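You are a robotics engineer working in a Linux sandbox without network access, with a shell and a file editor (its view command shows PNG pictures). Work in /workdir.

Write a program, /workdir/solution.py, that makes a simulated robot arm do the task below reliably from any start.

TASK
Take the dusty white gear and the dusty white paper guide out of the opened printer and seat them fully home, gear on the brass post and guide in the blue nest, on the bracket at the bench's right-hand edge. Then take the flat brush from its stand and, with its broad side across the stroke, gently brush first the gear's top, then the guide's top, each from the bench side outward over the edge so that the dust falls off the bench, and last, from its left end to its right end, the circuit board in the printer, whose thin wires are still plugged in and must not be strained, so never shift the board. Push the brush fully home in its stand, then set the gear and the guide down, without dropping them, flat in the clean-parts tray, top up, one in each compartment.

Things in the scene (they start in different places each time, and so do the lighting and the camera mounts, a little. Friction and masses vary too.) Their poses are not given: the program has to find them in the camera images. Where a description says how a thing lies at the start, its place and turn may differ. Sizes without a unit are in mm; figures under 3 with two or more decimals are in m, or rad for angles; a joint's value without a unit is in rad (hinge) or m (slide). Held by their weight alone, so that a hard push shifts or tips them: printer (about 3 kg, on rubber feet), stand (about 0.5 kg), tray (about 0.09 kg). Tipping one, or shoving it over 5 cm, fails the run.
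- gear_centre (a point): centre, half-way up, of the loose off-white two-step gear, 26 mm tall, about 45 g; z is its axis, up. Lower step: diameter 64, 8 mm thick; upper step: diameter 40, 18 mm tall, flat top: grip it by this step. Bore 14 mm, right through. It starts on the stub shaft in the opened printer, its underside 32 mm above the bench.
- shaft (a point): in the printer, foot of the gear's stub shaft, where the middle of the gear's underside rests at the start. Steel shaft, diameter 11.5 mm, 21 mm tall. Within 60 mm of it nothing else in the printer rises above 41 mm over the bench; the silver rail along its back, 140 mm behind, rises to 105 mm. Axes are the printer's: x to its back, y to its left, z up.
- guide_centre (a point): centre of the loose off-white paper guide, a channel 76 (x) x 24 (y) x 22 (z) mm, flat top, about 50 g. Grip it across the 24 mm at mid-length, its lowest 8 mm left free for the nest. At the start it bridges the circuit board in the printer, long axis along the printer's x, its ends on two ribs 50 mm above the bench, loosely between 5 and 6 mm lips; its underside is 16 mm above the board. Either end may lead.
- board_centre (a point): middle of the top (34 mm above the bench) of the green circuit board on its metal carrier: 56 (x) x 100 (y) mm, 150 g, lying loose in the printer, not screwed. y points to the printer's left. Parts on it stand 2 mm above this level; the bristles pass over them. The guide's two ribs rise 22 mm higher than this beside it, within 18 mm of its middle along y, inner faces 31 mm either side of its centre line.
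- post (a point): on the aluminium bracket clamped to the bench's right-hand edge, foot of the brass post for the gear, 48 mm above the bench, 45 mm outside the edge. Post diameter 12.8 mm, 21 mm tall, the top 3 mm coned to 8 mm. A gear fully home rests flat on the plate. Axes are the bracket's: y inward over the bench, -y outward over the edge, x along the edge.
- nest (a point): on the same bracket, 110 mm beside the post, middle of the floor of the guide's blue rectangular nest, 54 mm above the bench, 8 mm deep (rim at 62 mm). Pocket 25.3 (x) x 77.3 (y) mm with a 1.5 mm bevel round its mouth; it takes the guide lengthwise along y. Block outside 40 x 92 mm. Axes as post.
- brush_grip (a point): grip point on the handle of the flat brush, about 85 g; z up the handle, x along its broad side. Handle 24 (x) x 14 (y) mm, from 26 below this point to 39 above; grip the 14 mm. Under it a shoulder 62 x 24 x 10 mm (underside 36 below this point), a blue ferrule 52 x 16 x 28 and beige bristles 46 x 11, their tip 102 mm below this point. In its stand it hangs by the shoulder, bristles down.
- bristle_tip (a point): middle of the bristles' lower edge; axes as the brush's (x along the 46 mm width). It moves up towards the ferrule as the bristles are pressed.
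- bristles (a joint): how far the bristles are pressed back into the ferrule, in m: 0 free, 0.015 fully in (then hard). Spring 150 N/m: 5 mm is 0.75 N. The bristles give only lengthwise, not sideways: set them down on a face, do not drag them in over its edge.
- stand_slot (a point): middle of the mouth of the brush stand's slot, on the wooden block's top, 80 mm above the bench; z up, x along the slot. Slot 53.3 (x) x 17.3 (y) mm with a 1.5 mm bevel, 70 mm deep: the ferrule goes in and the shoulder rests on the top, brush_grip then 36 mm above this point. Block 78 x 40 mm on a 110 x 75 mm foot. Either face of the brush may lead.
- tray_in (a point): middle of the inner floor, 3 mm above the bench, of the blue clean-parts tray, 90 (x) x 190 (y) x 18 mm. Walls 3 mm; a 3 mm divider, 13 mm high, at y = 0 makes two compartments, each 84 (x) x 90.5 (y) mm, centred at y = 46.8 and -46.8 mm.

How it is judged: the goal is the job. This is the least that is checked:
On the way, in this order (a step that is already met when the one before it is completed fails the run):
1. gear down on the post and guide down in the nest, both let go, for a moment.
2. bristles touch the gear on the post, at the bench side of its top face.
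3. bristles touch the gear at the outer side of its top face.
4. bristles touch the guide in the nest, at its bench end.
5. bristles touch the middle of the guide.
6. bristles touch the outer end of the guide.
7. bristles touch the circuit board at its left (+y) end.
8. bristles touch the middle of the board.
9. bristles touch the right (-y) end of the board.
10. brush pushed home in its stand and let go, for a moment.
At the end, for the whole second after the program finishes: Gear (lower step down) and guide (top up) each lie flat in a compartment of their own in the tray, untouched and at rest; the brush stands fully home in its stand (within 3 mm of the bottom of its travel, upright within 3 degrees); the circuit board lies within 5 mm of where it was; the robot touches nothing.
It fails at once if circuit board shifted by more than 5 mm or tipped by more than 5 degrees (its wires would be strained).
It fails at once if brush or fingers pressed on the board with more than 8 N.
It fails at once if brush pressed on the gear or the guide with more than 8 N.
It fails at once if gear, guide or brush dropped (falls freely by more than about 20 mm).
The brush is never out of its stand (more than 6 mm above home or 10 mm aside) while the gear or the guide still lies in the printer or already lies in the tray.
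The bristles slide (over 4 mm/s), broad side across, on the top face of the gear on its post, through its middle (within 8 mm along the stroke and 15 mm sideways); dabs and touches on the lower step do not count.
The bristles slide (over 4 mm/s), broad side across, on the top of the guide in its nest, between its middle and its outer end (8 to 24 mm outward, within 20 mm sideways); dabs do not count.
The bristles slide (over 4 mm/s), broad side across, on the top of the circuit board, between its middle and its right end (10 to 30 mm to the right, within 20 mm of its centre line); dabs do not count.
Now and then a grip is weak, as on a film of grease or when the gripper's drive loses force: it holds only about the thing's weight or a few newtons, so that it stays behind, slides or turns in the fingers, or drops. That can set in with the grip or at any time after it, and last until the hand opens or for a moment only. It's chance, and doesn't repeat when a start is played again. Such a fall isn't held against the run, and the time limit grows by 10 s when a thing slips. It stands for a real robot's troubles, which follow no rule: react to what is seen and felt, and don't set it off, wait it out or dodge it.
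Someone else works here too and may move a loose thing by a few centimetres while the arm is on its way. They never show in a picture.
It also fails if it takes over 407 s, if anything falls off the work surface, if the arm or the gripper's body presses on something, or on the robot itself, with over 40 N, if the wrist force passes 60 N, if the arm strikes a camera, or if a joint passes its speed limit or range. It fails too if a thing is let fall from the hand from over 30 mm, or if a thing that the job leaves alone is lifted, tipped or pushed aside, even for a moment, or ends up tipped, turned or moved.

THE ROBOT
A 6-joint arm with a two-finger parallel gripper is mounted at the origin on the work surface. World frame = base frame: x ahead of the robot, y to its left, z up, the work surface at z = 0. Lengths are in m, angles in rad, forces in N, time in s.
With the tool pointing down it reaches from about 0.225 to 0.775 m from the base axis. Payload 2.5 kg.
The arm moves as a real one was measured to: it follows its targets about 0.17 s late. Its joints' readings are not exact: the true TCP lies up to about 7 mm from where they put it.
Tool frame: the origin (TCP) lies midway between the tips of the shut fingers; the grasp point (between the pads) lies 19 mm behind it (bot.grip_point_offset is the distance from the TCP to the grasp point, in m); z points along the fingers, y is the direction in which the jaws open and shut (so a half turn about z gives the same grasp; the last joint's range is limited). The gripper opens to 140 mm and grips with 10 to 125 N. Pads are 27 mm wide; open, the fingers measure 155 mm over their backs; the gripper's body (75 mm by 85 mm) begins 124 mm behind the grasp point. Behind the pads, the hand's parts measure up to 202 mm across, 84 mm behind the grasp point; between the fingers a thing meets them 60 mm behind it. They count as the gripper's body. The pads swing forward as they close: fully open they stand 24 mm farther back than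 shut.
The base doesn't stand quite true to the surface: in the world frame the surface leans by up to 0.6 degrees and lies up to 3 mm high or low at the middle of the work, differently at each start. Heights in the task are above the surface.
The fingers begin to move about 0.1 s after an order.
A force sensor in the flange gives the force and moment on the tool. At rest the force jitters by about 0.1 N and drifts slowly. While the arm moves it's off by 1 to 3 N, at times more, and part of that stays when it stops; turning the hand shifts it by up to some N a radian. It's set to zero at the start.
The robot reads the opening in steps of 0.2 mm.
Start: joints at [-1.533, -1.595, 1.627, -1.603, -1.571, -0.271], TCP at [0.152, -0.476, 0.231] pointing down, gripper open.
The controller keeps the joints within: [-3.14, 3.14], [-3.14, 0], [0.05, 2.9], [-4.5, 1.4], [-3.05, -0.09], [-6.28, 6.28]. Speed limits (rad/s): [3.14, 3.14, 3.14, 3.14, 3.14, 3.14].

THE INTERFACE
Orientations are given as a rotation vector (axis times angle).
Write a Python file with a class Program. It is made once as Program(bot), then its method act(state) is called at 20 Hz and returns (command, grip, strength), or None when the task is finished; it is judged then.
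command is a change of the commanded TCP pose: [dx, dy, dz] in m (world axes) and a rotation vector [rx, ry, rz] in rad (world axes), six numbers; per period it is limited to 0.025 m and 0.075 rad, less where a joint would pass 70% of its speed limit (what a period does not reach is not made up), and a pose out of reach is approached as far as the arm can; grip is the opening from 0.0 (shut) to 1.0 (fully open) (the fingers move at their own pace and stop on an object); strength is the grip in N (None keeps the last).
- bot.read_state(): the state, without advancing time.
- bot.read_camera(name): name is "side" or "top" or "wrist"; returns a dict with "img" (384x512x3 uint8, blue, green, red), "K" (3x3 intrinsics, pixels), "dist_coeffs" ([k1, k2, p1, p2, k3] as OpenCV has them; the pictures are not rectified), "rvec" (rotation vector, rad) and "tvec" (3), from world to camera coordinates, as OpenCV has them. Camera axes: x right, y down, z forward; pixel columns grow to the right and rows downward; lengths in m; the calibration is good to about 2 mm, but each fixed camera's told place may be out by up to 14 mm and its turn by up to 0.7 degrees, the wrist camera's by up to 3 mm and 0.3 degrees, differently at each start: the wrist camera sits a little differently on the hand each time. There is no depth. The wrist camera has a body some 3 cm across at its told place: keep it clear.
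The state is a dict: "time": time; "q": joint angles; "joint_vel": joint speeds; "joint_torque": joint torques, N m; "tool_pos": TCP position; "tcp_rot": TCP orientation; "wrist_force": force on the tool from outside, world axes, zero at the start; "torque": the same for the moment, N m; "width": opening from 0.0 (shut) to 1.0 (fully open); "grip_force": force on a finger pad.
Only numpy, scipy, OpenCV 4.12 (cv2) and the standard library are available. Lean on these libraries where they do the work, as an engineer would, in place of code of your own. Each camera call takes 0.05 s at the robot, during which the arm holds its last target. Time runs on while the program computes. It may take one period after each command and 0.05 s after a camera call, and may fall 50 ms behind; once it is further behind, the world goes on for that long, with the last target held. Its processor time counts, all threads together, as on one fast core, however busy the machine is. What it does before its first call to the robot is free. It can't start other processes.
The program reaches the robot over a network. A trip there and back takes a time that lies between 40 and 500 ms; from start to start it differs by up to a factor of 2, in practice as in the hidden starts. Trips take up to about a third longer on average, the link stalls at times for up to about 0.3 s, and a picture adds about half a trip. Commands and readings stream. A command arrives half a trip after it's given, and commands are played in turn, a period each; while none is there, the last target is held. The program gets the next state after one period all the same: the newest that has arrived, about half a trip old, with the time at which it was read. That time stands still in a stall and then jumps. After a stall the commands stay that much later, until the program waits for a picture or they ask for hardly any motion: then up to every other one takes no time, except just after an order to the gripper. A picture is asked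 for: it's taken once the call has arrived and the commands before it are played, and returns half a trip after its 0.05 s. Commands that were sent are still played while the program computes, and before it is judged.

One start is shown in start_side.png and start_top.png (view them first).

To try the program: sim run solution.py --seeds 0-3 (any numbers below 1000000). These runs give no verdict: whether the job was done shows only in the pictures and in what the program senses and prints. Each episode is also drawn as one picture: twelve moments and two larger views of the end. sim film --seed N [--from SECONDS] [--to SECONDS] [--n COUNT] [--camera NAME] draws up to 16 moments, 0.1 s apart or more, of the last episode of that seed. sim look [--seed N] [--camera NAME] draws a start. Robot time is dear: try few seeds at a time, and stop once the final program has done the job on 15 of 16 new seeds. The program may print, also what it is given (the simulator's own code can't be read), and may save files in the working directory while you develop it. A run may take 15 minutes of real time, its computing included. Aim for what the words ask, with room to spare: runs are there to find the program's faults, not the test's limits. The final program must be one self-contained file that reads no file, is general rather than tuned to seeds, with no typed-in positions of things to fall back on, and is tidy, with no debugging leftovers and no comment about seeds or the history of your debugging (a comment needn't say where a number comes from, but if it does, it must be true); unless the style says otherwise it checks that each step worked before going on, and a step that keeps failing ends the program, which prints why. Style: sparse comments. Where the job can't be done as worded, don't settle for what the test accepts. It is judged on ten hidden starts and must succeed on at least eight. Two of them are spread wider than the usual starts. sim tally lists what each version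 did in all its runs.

View /workdir/start_side.png

View /workdir/start_top.png

```bash
cd /workdir; ls -la; sim --help; sim run --help; sim look --help; sim film --help; nproc; python3 -V
```

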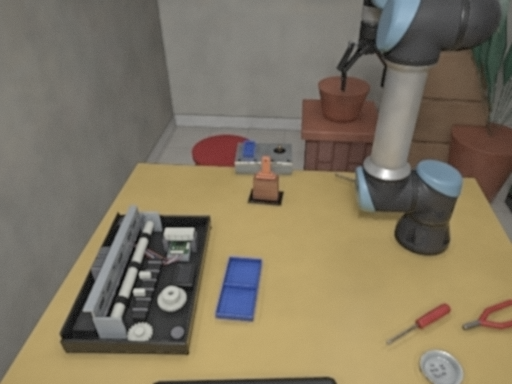

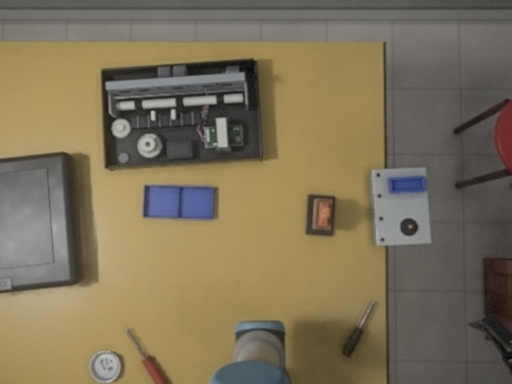

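```text
total 476
drwxr-xr-x  3 agent agent   4096 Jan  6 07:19 .
drwxr-xr-x 23 root  root    4096 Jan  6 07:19 ..
drwxr-xr-x  2 agent agent   4096 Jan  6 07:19 pics
-rw-r--r--  1 agent agent 240400 Jan  1  1970 start_side.png
-rw-r--r--  1 agent agent 232179 Jan  1  1970 start_top.png
usage: sim [-h] {run,look,film,tally} ...

positional arguments:
  {run,look,film,tally}

options:
  -h, --help            show this help message and exit
usage: sim run [-h] [--seeds SEEDS] [--film] program

positional arguments:
  program

options:
  -h, --help     show this help message and exit
  --seeds SEEDS
  --film
usage: sim look [-h] [--seed SEED] [--camera CAMERA]

options:
  -h, --help       show this help message and exit
  --seed SEED
  --camera CAMERA
usage: sim film [-h] [--seed SEED] [--from START] [--to STOP] [--n N]
                [--camera CAMERA]

options:
  -h, --help       show this help message and exit
  --seed SEED
  --from START
  --to STOP
  --n N
  --camera CAMERA
4
Python 3.13.15
```

```bash
cd /workdir; for s in 0 1 2 3 4 5; do sim look --seed $s; done; sim look --seed 0 --camera wrist; ls pics; sim tally; python3 -c "import cv2,scipy,numpy;print(cv2.__version__,scipy.__version__,numpy.__version__)"; python3 -c "import matplotlib"
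```

```text
picture: /workdir/pics/look_1.png
picture: /workdir/pics/look_2.png
picture: /workdir/pics/look_3.png
picture: /workdir/pics/look_4.png
picture: /workdir/pics/look_5.png
picture: /workdir/pics/look_6.png
picture: /workdir/pics/look_7.png
look_1.png
look_2.png
look_3.png
look_4.png
look_5.png
look_6.png
look_7.png
no runs yet
4.12.0 1.16.1 2.3.5
Traceback (most recent call last):
  File "<string>", line 1, in <module>
    import matplotlib
ModuleNotFoundError: No module named 'matplotlib'
```

```bash
cd /workdir; python3 -c "
import cv2,numpy as np
ims=[cv2.imread(f'pics/look_{i}.png') for i in range(1,8)]
print([i.shape for i in ims])
"
```

View /workdir/pics/look_1.png

View /workdir/pics/look_7.png

```text
[(384, 512, 3), (384, 512, 3), (384, 512, 3), (384, 512, 3), (384, 512, 3), (384, 512, 3), (384, 512, 3)]
```

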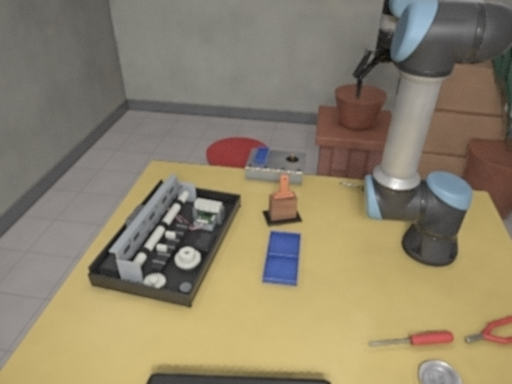

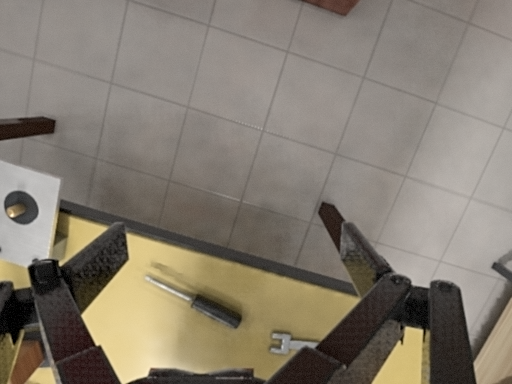

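```bash
cd /workdir; mkdir -p d; for s in $(seq 0 19); do p=$(sim look --seed $s --camera top | cut -d' ' -f2); cp $p d/top_$s.png; done; python3 -c "
import cv2,numpy as np
ims=[cv2.imread(f'd/top_{i}.png') for i in range(20)]
cv2.imwrite('d/m.png',np.vstack([np.hstack(ims[i*4:i*4+4]) for i in range(5)]))
"
cat > probe0.py <<'E'
import numpy as np, cv2, pickle
np.set_printoptions(precision=4,suppress=True)
class Program:
    def __init__(s,bot):
        s.bot=bot
        print([a for a in dir(bot) if not a.startswith('_')], bot.grip_point_offset)
        print(bot.read_state())
        for n in ('top','side','wrist'):
            c=bot.read_camera(n)
            R=cv2.Rodrigues(np.array(c['rvec']))[0]
            print(n,{k:v for k,v in c.items() if k!='img'},'pos',-R.T@c['tvec'],R, bot.read_state()['time'])
        st=bot.read_state()
        Rt=cv2.Rodrigues(np.array(st['tcp_rot']))[0]
        print(Rt, Rt.T@(-R.T@c['tvec']-st['tool_pos']), Rt.T@R.T)
    def act(s,st): return None
E
sim run probe0.py --seeds 0-1
```

View /workdir/d/m.png

```text
seed 0: ran (3.01 s)
  peaks (forces smoothed over 0.04 s; joint_speed as a share of its limit): {'wrist_N': 0.03, 'joint_speed': 0.0}
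  printed:
    ['MotionError', 'grip_point_offset', 'read_camera', 'read_state'] 0.0188
    {'time': 0.0, 'q': array([-1.5333, -1.5945,  1.6272, -1.6035, -1.5708, -0.2713]), 'joint_vel': array([ 0.0009, -0.0006, -0.0015, -0.0006, -0.0013,  0.0001]), 'joint_torque': array([ -0.0686, -22.5087, -23.6933,  -2.6496,   0.0007,   0.0086]), 'tool_pos': array([ 0.152 , -0.4764,  0.2312]), 'tcp_rot': array([-2.5366,  1.8534,  0.    ]), 'wrist_force': array([0., 0., 0.]), 'torque': array([-0.0001, -0.0007,  0.0004]), 'grip_force': 0.0, 'width': 1.0003499999999999}
    top {'K': array([[462.4459,   0.    , 258.7569],
           [  0.    , 462.4459, 199.6421],
           [  0.    ,   0.    ,   1.    ]]), 'dist_coeffs': array([0.0019, 0.    , 0.    , 0.    , 0.    ]), 'rvec': array([ 2.1678, -2.1966,  0.0763]), 'tvec': array([-0.0072,  0.4998,  1.2049])} pos [ 0.4098 -0.0176  1.2383] [[-0.013  -0.9999 -0.0041]
     [-0.9972  0.0133 -0.0734]
     [ 0.0735  0.0031 -0.9973]] 0.3833
    side {'K': array([[412.8851,   0.    , 258.6318],
           [  0.    , 412.8851, 199.8056],
           [  0.    ,   0.    ,   1.    ]]), 'dist_coeffs': array([0.0003, 0.    , 0.    , 0.    , 0.    ]), 'rvec': array([ 0.2328, -2.7543,  1.3801]), 'tvec': array([0.4799, 0.1307, 1.1748])} pos [0.3548 0.9289 0.7992] [[-0.9873 -0.1575  0.0209]
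     [-0.111   0.5899 -0.7998]
     [ 0.1137 -0.792  -0.5999]] 0.9833
    wrist {'K': array([[327.0184,   0.    , 261.6054],
           [  0.    , 327.0184, 190.9238],
           [  0.    ,   0.    ,   1.    ]]), 'dist_coeffs': array([-0.0433,  0.    ,  0.    ,  0.    ,  0.    ]), 'rvec': array([-0.4741,  3.0427,  0.3821]), 'tvec': array([-0.0201,  0.4522,  0.5852])} pos [ 0.1583 -0.5613  0.4552] [[-0.9526 -0.3043  0.0002]
     [-0.2948  0.923   0.2473]
     [-0.0754  0.2355 -0.9689]] 1.5083
    [[ 0.3039 -0.9527 -0.    ]
     [-0.9527 -0.3039 -0.    ]
     [ 0.      0.     -1.    ]] [ 0.0829  0.0198 -0.224 ] [[ 0.0004 -0.9689 -0.2473]
     [ 1.      0.0003  0.0002]
     [-0.0001 -0.2473  0.9689]]
seed 1: ran (2.66 s)
  peaks (forces smoothed over 0.04 s; joint_speed as a share of its limit): {'wrist_N': 0.03, 'joint_speed': 0.0}
  printed:
    ['MotionError', 'grip_point_offset', 'read_camera', 'read_state'] 0.0188
    {'time': 0.0, 'q': array([-1.5333, -1.5945,  1.6272, -1.6035, -1.5708, -0.2713]), 'joint_vel': array([-0.0003,  0.0004, -0.0015,  0.0003,  0.002 ,  0.0015]), 'joint_torque': array([  0.2206, -22.788 , -23.665 ,  -2.6351,   0.0404,   0.0202]), 'tool_pos': array([ 0.152 , -0.4764,  0.2312]), 'tcp_rot': array([ 2.5366, -1.8534,  0.    ]), 'wrist_force': array([0., 0., 0.]), 'torque': array([0.0083, 0.0055, 0.0031]), 'grip_force': 0.0, 'width': 1.0003499999999999}
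    top {'K': array([[462.4459,   0.    , 258.7569],
           [  0.    , 462.4459, 199.6421],
           [  0.    ,   0.    ,   1.    ]]), 'dist_coeffs': array([0.0019, 0.    , 0.    , 0.    , 0.    ]), 'rvec': array([ 2.1576, -2.2016,  0.076 ]), 'tvec': array([0.0201, 0.4861, 1.2176])} pos [0.3926 0.0036 1.2511] [[-0.0199 -0.9998 -0.007 ]
     [-0.9969  0.0204 -0.0758]
     [ 0.0759  0.0054 -0.9971]] 0.325
    side {'K': array([[412.8851,   0.    , 258.6318],
           [  0.    , 412.8851, 199.8056],
           [  0.    ,   0.    ,   1.    ]]), 'dist_coeffs': array([0.0003, 0.    , 0.    , 0.    , 0.    ]), 'rvec': array([ 0.1687, -2.7492,  1.3778]), 'tvec': array([0.482 , 0.1092, 1.1979])} pos [0.3611 0.9473 0.8071] [[-0.9921 -0.1253 -0.0062]
     [-0.0701  0.5941 -0.8013]
     [ 0.1041 -0.7946 -0.5982]] 0.7417
    wrist {'K': array([[327.0184,   0.    , 261.6054],
           [  0.    , 327.0184, 190.9238],
           [  0.    ,   0.    ,   1.    ]]), 'dist_coeffs': array([-0.0433,  0.    ,  0.    ,  0.    ,  0.    ]), 'rvec': array([-0.4741,  3.0427,  0.3821]), 'tvec': array([-0.0201,  0.4522,  0.5852])} pos [ 0.1583 -0.5613  0.4552] [[-0.9526 -0.3043  0.0002]
     [-0.2948  0.923   0.2473]
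     [-0.0754  0.2355 -0.9689]] 1.1667
    [[ 0.3039 -0.9527 -0.    ]
     [-0.9527 -0.3039 -0.    ]
     [ 0.      0.     -1.    ]] [ 0.0829  0.0198 -0.224 ] [[ 0.0004 -0.9689 -0.2473]
     [ 1.      0.0003  0.0002]
     [-0.0001 -0.2473  0.9689]]
2 run
```

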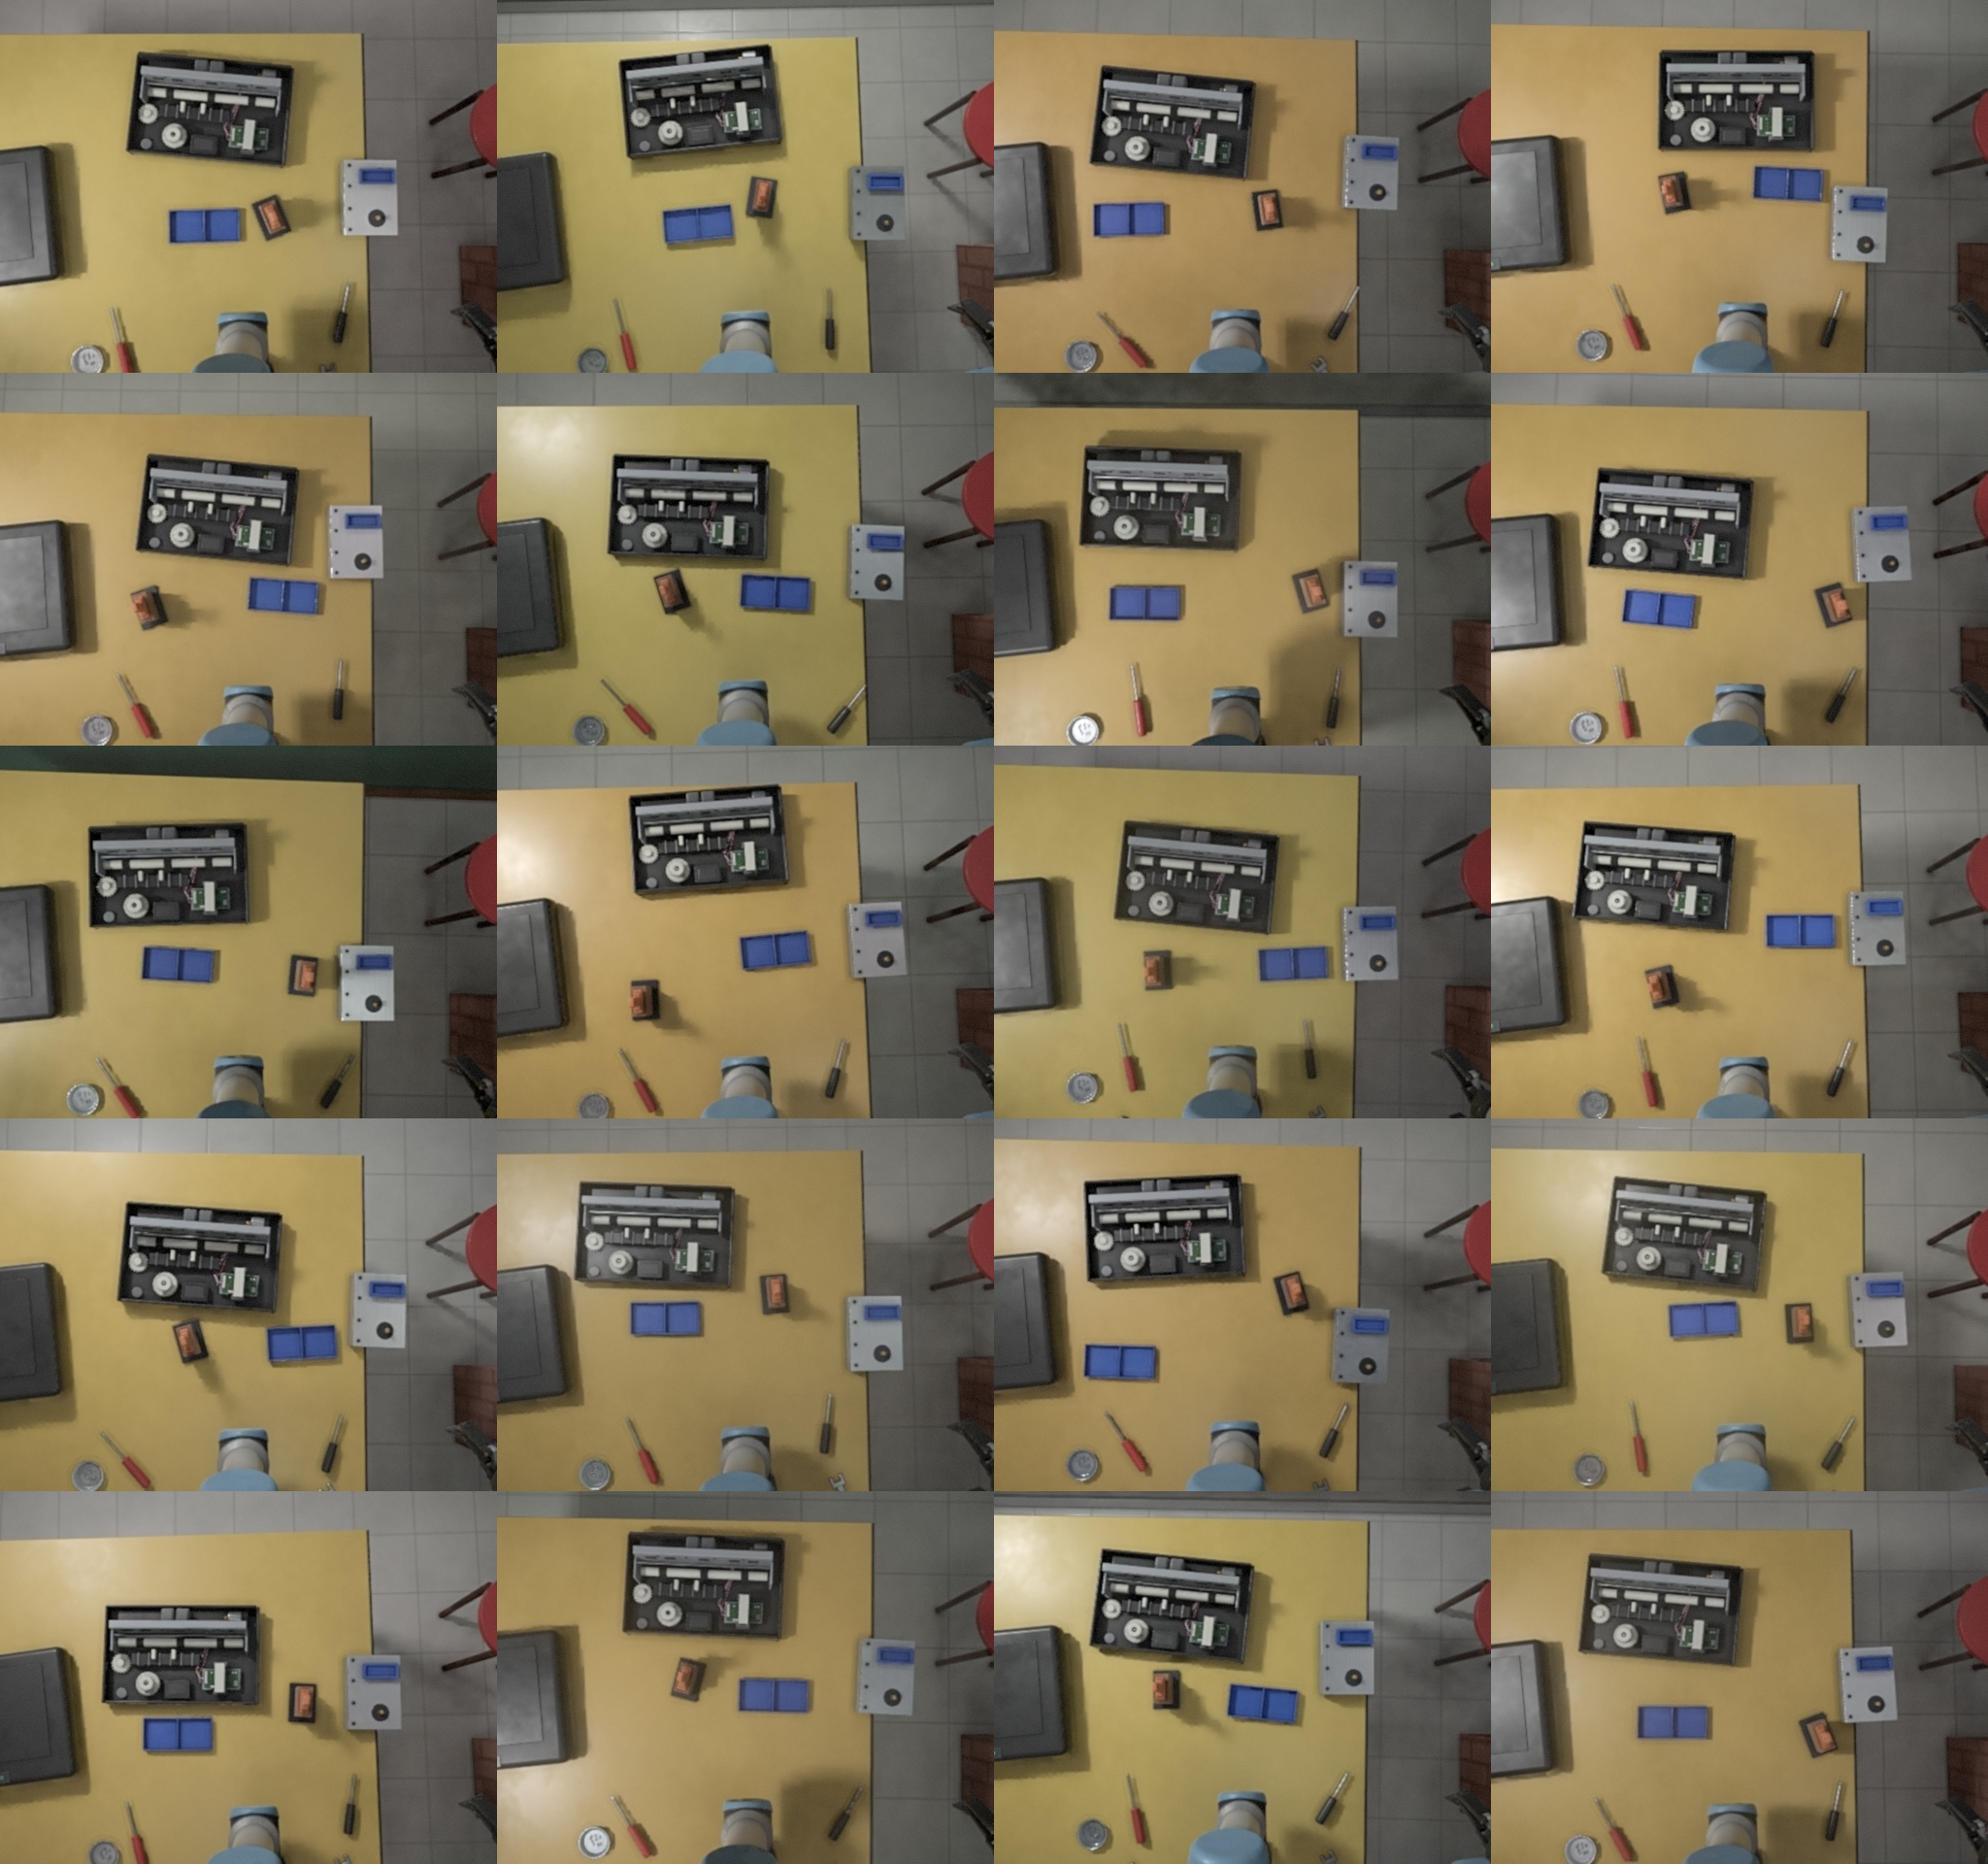

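```bash
cd /workdir; python3 -c "
import cv2,numpy as np
ims=[cv2.resize(cv2.imread(f'd/top_{i}.png')[30:280,90:440],None,fx=2.8,fy=2.8,interpolation=cv2.INTER_CUBIC) for i in (0,1,6,10)]
cv2.imwrite('d/m.png',np.vstack([np.hstack(ims[i*2:i*2+2]) for i in range(2)]))
im=cv2.imread('d/top_0.png');h=cv2.cvtColor(im,cv2.COLOR_BGR2HSV)
for n,p in dict(bench=(100,200),tray=(190,235),brush=(280,222),gear=(173,139),guide=(254,138),nest=(388,181),plate=(385,200),board=(266,141),floor=(450,300)).items(): print(n,im[p[1],p[0]],h[p[1],p[0]])
"
```

View /workdir/d/m.png

```text
bench [115 176 195] [ 23 105 195]
tray [156  93  72] [113 137 156]
brush [107 134 192] [ 10 113 192]
gear [185 193 193] [ 30  11 193]
guide [168 177 176] [ 33  13 177]
nest [122  73  56] [112 138 122]
plate [164 164 164] [  0   0 164]
board [42 54 42] [60 57 54]
floor [81 84 89] [11 23 89]
```

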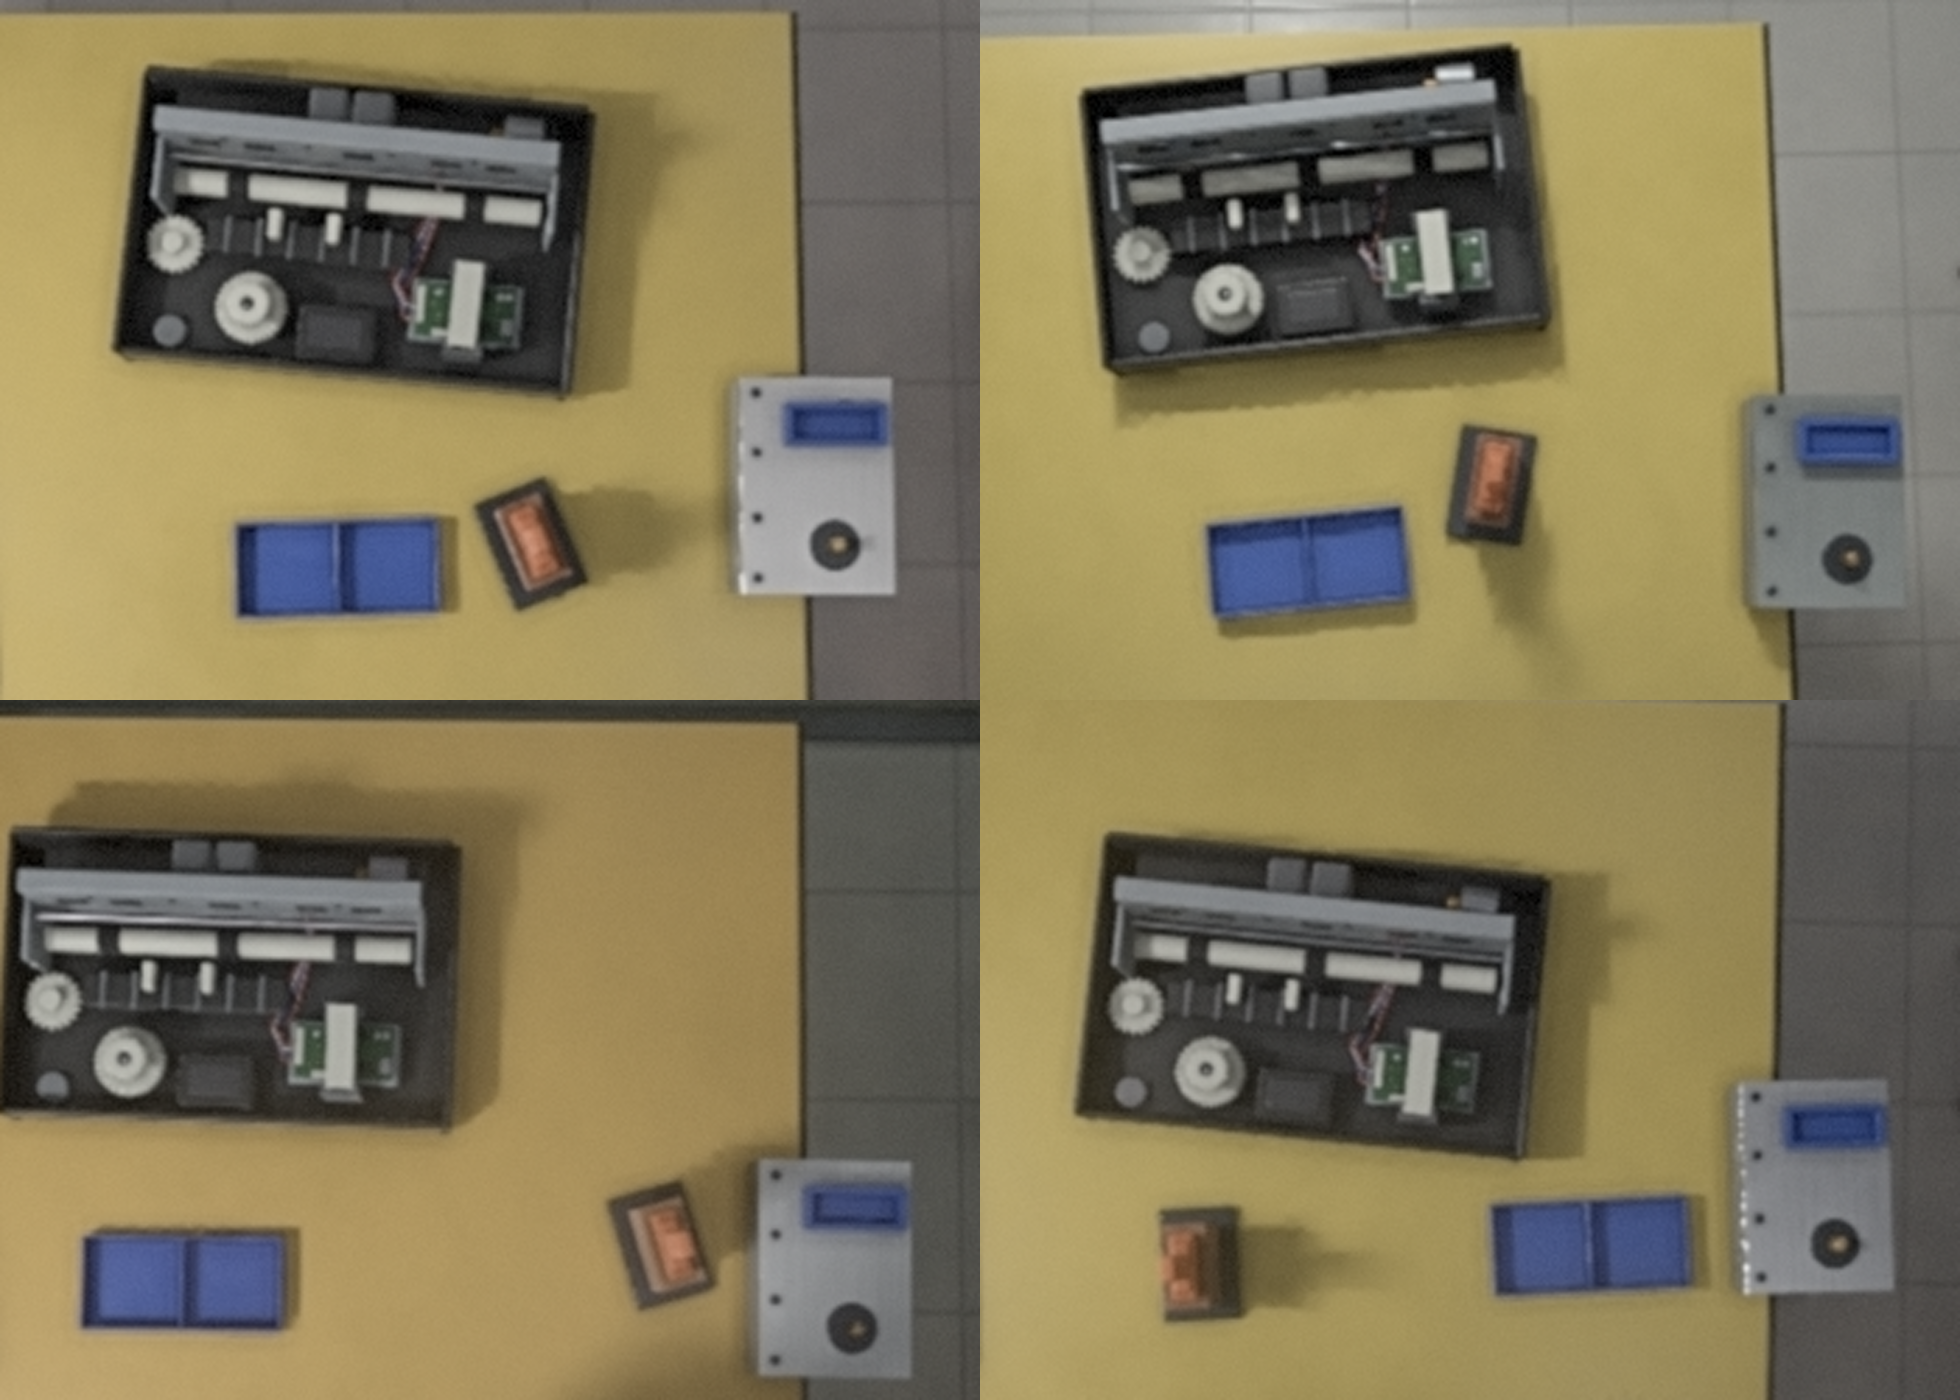

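```bash
cd /workdir; cat > probe1.py <<'E'
import numpy as np, cv2, pickle, time
from scipy.spatial.transform import Rotation as Rot
np.set_printoptions(precision=4,suppress=True)
def down(yaw): return Rot.from_euler('z',yaw)*Rot.from_euler('x',np.pi)
def ortho(c,z,x0,y0,nx,ny,res):
    X,Y=np.meshgrid(x0+res*np.arange(nx),y0+res*np.arange(ny))
    R=cv2.Rodrigues(c['rvec'])[0]; P=np.stack([X,Y,0*X+z],-1)@R.T+c['tvec']
    u=P[...,:2]/P[...,2:]; u*=1+c['dist_coeffs'][0]*(u**2).sum(-1,keepdims=True)
    u=(u*c['K'][0,0]+c['K'][:2,2]).astype(np.float32)
    return cv2.remap(c['img'],u,None,cv2.INTER_LINEAR)
def blobs(c,z,f,k):
    o=ortho(c,z,.15,-.65,700,1100,.001); h=cv2.cvtColor(o,cv2.COLOR_BGR2HSV).astype(int)
    m=cv2.morphologyEx(f(h[...,0],h[...,1],h[...,2]).astype(np.uint8),cv2.MORPH_OPEN,np.ones((k,k)))
    out=[]
    for ct in cv2.findContours(m,cv2.RETR_EXTERNAL,cv2.CHAIN_APPROX_SIMPLE)[0]:
        (x,y),(a,b),t=cv2.minAreaRect(ct)
        if a<b:a,b,t=b,a,t+90
        out.append((np.array([.15+x/1e3,-.65+y/1e3,z]),a,b,np.radians((t+90)%180-90)))
    return out
def best(bs,a,b): return min(bs,key=lambda q:abs(q[1]-a)+abs(q[2]-b))
class Program:
    def __init__(s,bot):
        s.bot=bot; s.st=bot.read_state(); s.p=s.st['tool_pos'].copy(); s.R=Rot.from_rotvec(s.st['tcp_rot']); s.g=1.;s.log=[];s.pics=[]
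        s.gen=s.run()
    def act(s,st):
        s.st=st; s.log.append(dict(st,cmd=s.p.copy(),g=s.g))
        try: c=next(s.gen)
        except StopIteration:
            pickle.dump((s.pics,s.log),open('d/probe_%d.pkl'%(abs(s.pics[0][1]['tvec'][0])*1e5),'wb')); return None
        return c,s.g,20
    def step(s,p,R):
        c=np.r_[p-s.p,(R*s.R.inv()).as_rotvec()]; s.p=p.copy(); s.R=R; return c
    def wait(s,t):
        for _ in range(int(t*20)): yield np.zeros(6)
    def move(s,p,yaw,v=.25):
        p=np.array(p);p0=s.p.copy();R0=s.R;r=(down(yaw)*R0.inv()).as_rotvec()
        n=int(20*max(1.5*np.linalg.norm(p-p0)/v,1.5*np.linalg.norm(r)/1.3,.4))+1
        for i in range(1,n+1):
            u=i/n;u=u*u*(3-2*u); yield s.step(p0+u*(p-p0),Rot.from_rotvec(r*u)*R0)
    def pic(s,name,cam='wrist'):
        yield from s.wait(.6)
        c=s.bot.read_camera(cam); s.pics.append((name,c,s.p.copy(),s.R.as_rotvec(),s.bot.read_state())); return c
    def run(s):
        c=yield from s.pic('top','top'); yield from s.pic('side','side'); yield from s.pic('start')
        blue=lambda h,S,v:(h>100)&(h<125)&(S>80)
        tray=best(blobs(c,.018,blue,5),190,90); nest=best(blobs(c,.062,blue,5),92,40)
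        br=best([b for b in blobs(c,.09,lambda h,S,v:(h<14)&(S>90)&(v>110),5) if b[0][0]>.28 and b[0][1]>-.4],70,32)
        wh=lambda h,S,v:(S<40)&(v>130)
        gear=best(blobs(c,.045,wh,5),64,64); guide=best([b for b in blobs(c,.072,wh,13) if abs(b[3])<.5],76,24)
        print(tray,nest,br,gear,guide,sep='\n')
        post=nest[0]+[-.11,.0,0]
        yield from s.move([.3,-.45,.23],-np.pi/2)
        for n,p,z,yaws in [('post',post,.11,(-90,0)),('nest',nest[0],.11,(0,-90))]:
            for y in yaws:
                yield from s.move([p[0],p[1],z],np.radians(y)); yield from s.pic(n)
        yield from s.move(s.p+[0,0,.1],0)
        p=br[0]; yield from s.move([p[0],p[1],.21],br[3]); yield from s.pic('brush')
        yield from s.move([p[0],p[1],.16],br[3]); yield from s.pic('brush')
        yield from s.move([p[0],p[1],.21],br[3])
        p=tray[0]; yield from s.move([p[0],p[1],.21],0); yield from s.pic('tray')
        p=guide[0]; yield from s.move([p[0],p[1],.21],0); yield from s.pic('guide')
        yield from s.move([p[0],p[1],.10],0); yield from s.pic('guide')
        p=gear[0]
        for y in (0,-90,0,90,0):
            yield from s.move([p[0],p[1],.10],np.radians(y)); yield from s.pic('gear')
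        for g in (.6,.4,.2,0):
            s.g=g; yield from s.wait(.6); yield from s.pic('fing')
        yield from s.move([p[0],p[1],.072],0); yield from s.wait(1)
        f0=s.st['wrist_force'][2]
        while s.st['wrist_force'][2]-f0<3 and s.p[2]>.045: yield s.step(s.p-[0,0,.0001],s.R)
        yield from s.wait(1.5); yield from s.pic('touch')
        yield from s.move([p[0],p[1],.10],0)
        yield from s.wait(1)
E
sim run probe1.py --seeds 0; ls d/*.pkl
```

```text
seed 0: ran (60.57 s, 0.25 s of it while the program computed)
  peaks (forces smoothed over 0.04 s; joint_speed as a share of its limit): {'wrist_N': 12.38, 'joint_speed': 0.4}
  printed:
    (array([0.4152, 0.1153, 0.018 ]), 183.4016876220703, 83.1209487915039, np.float64(-1.5593025791803323))
    (array([ 0.54  , -0.3455,  0.062 ]), 91.0, 38.0, np.float64(-1.5707963267948966))
    (array([ 0.4346, -0.0634,  0.09  ]), 73.0486068725586, 31.622774124145508, np.float64(0.3217505727567366))
    (array([0.6568, 0.1988, 0.045 ]), 63.60028076171875, 51.70408248901367, np.float64(0.2880554264072134))
    (array([ 0.6534, -0.0079,  0.072 ]), 77.89380645751953, 26.04729461669922, np.float64(-0.12435497552070499))
seed 0 drawn, picture: /workdir/pics/film_3_0.png
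1 run
d/probe_719.pkl
```

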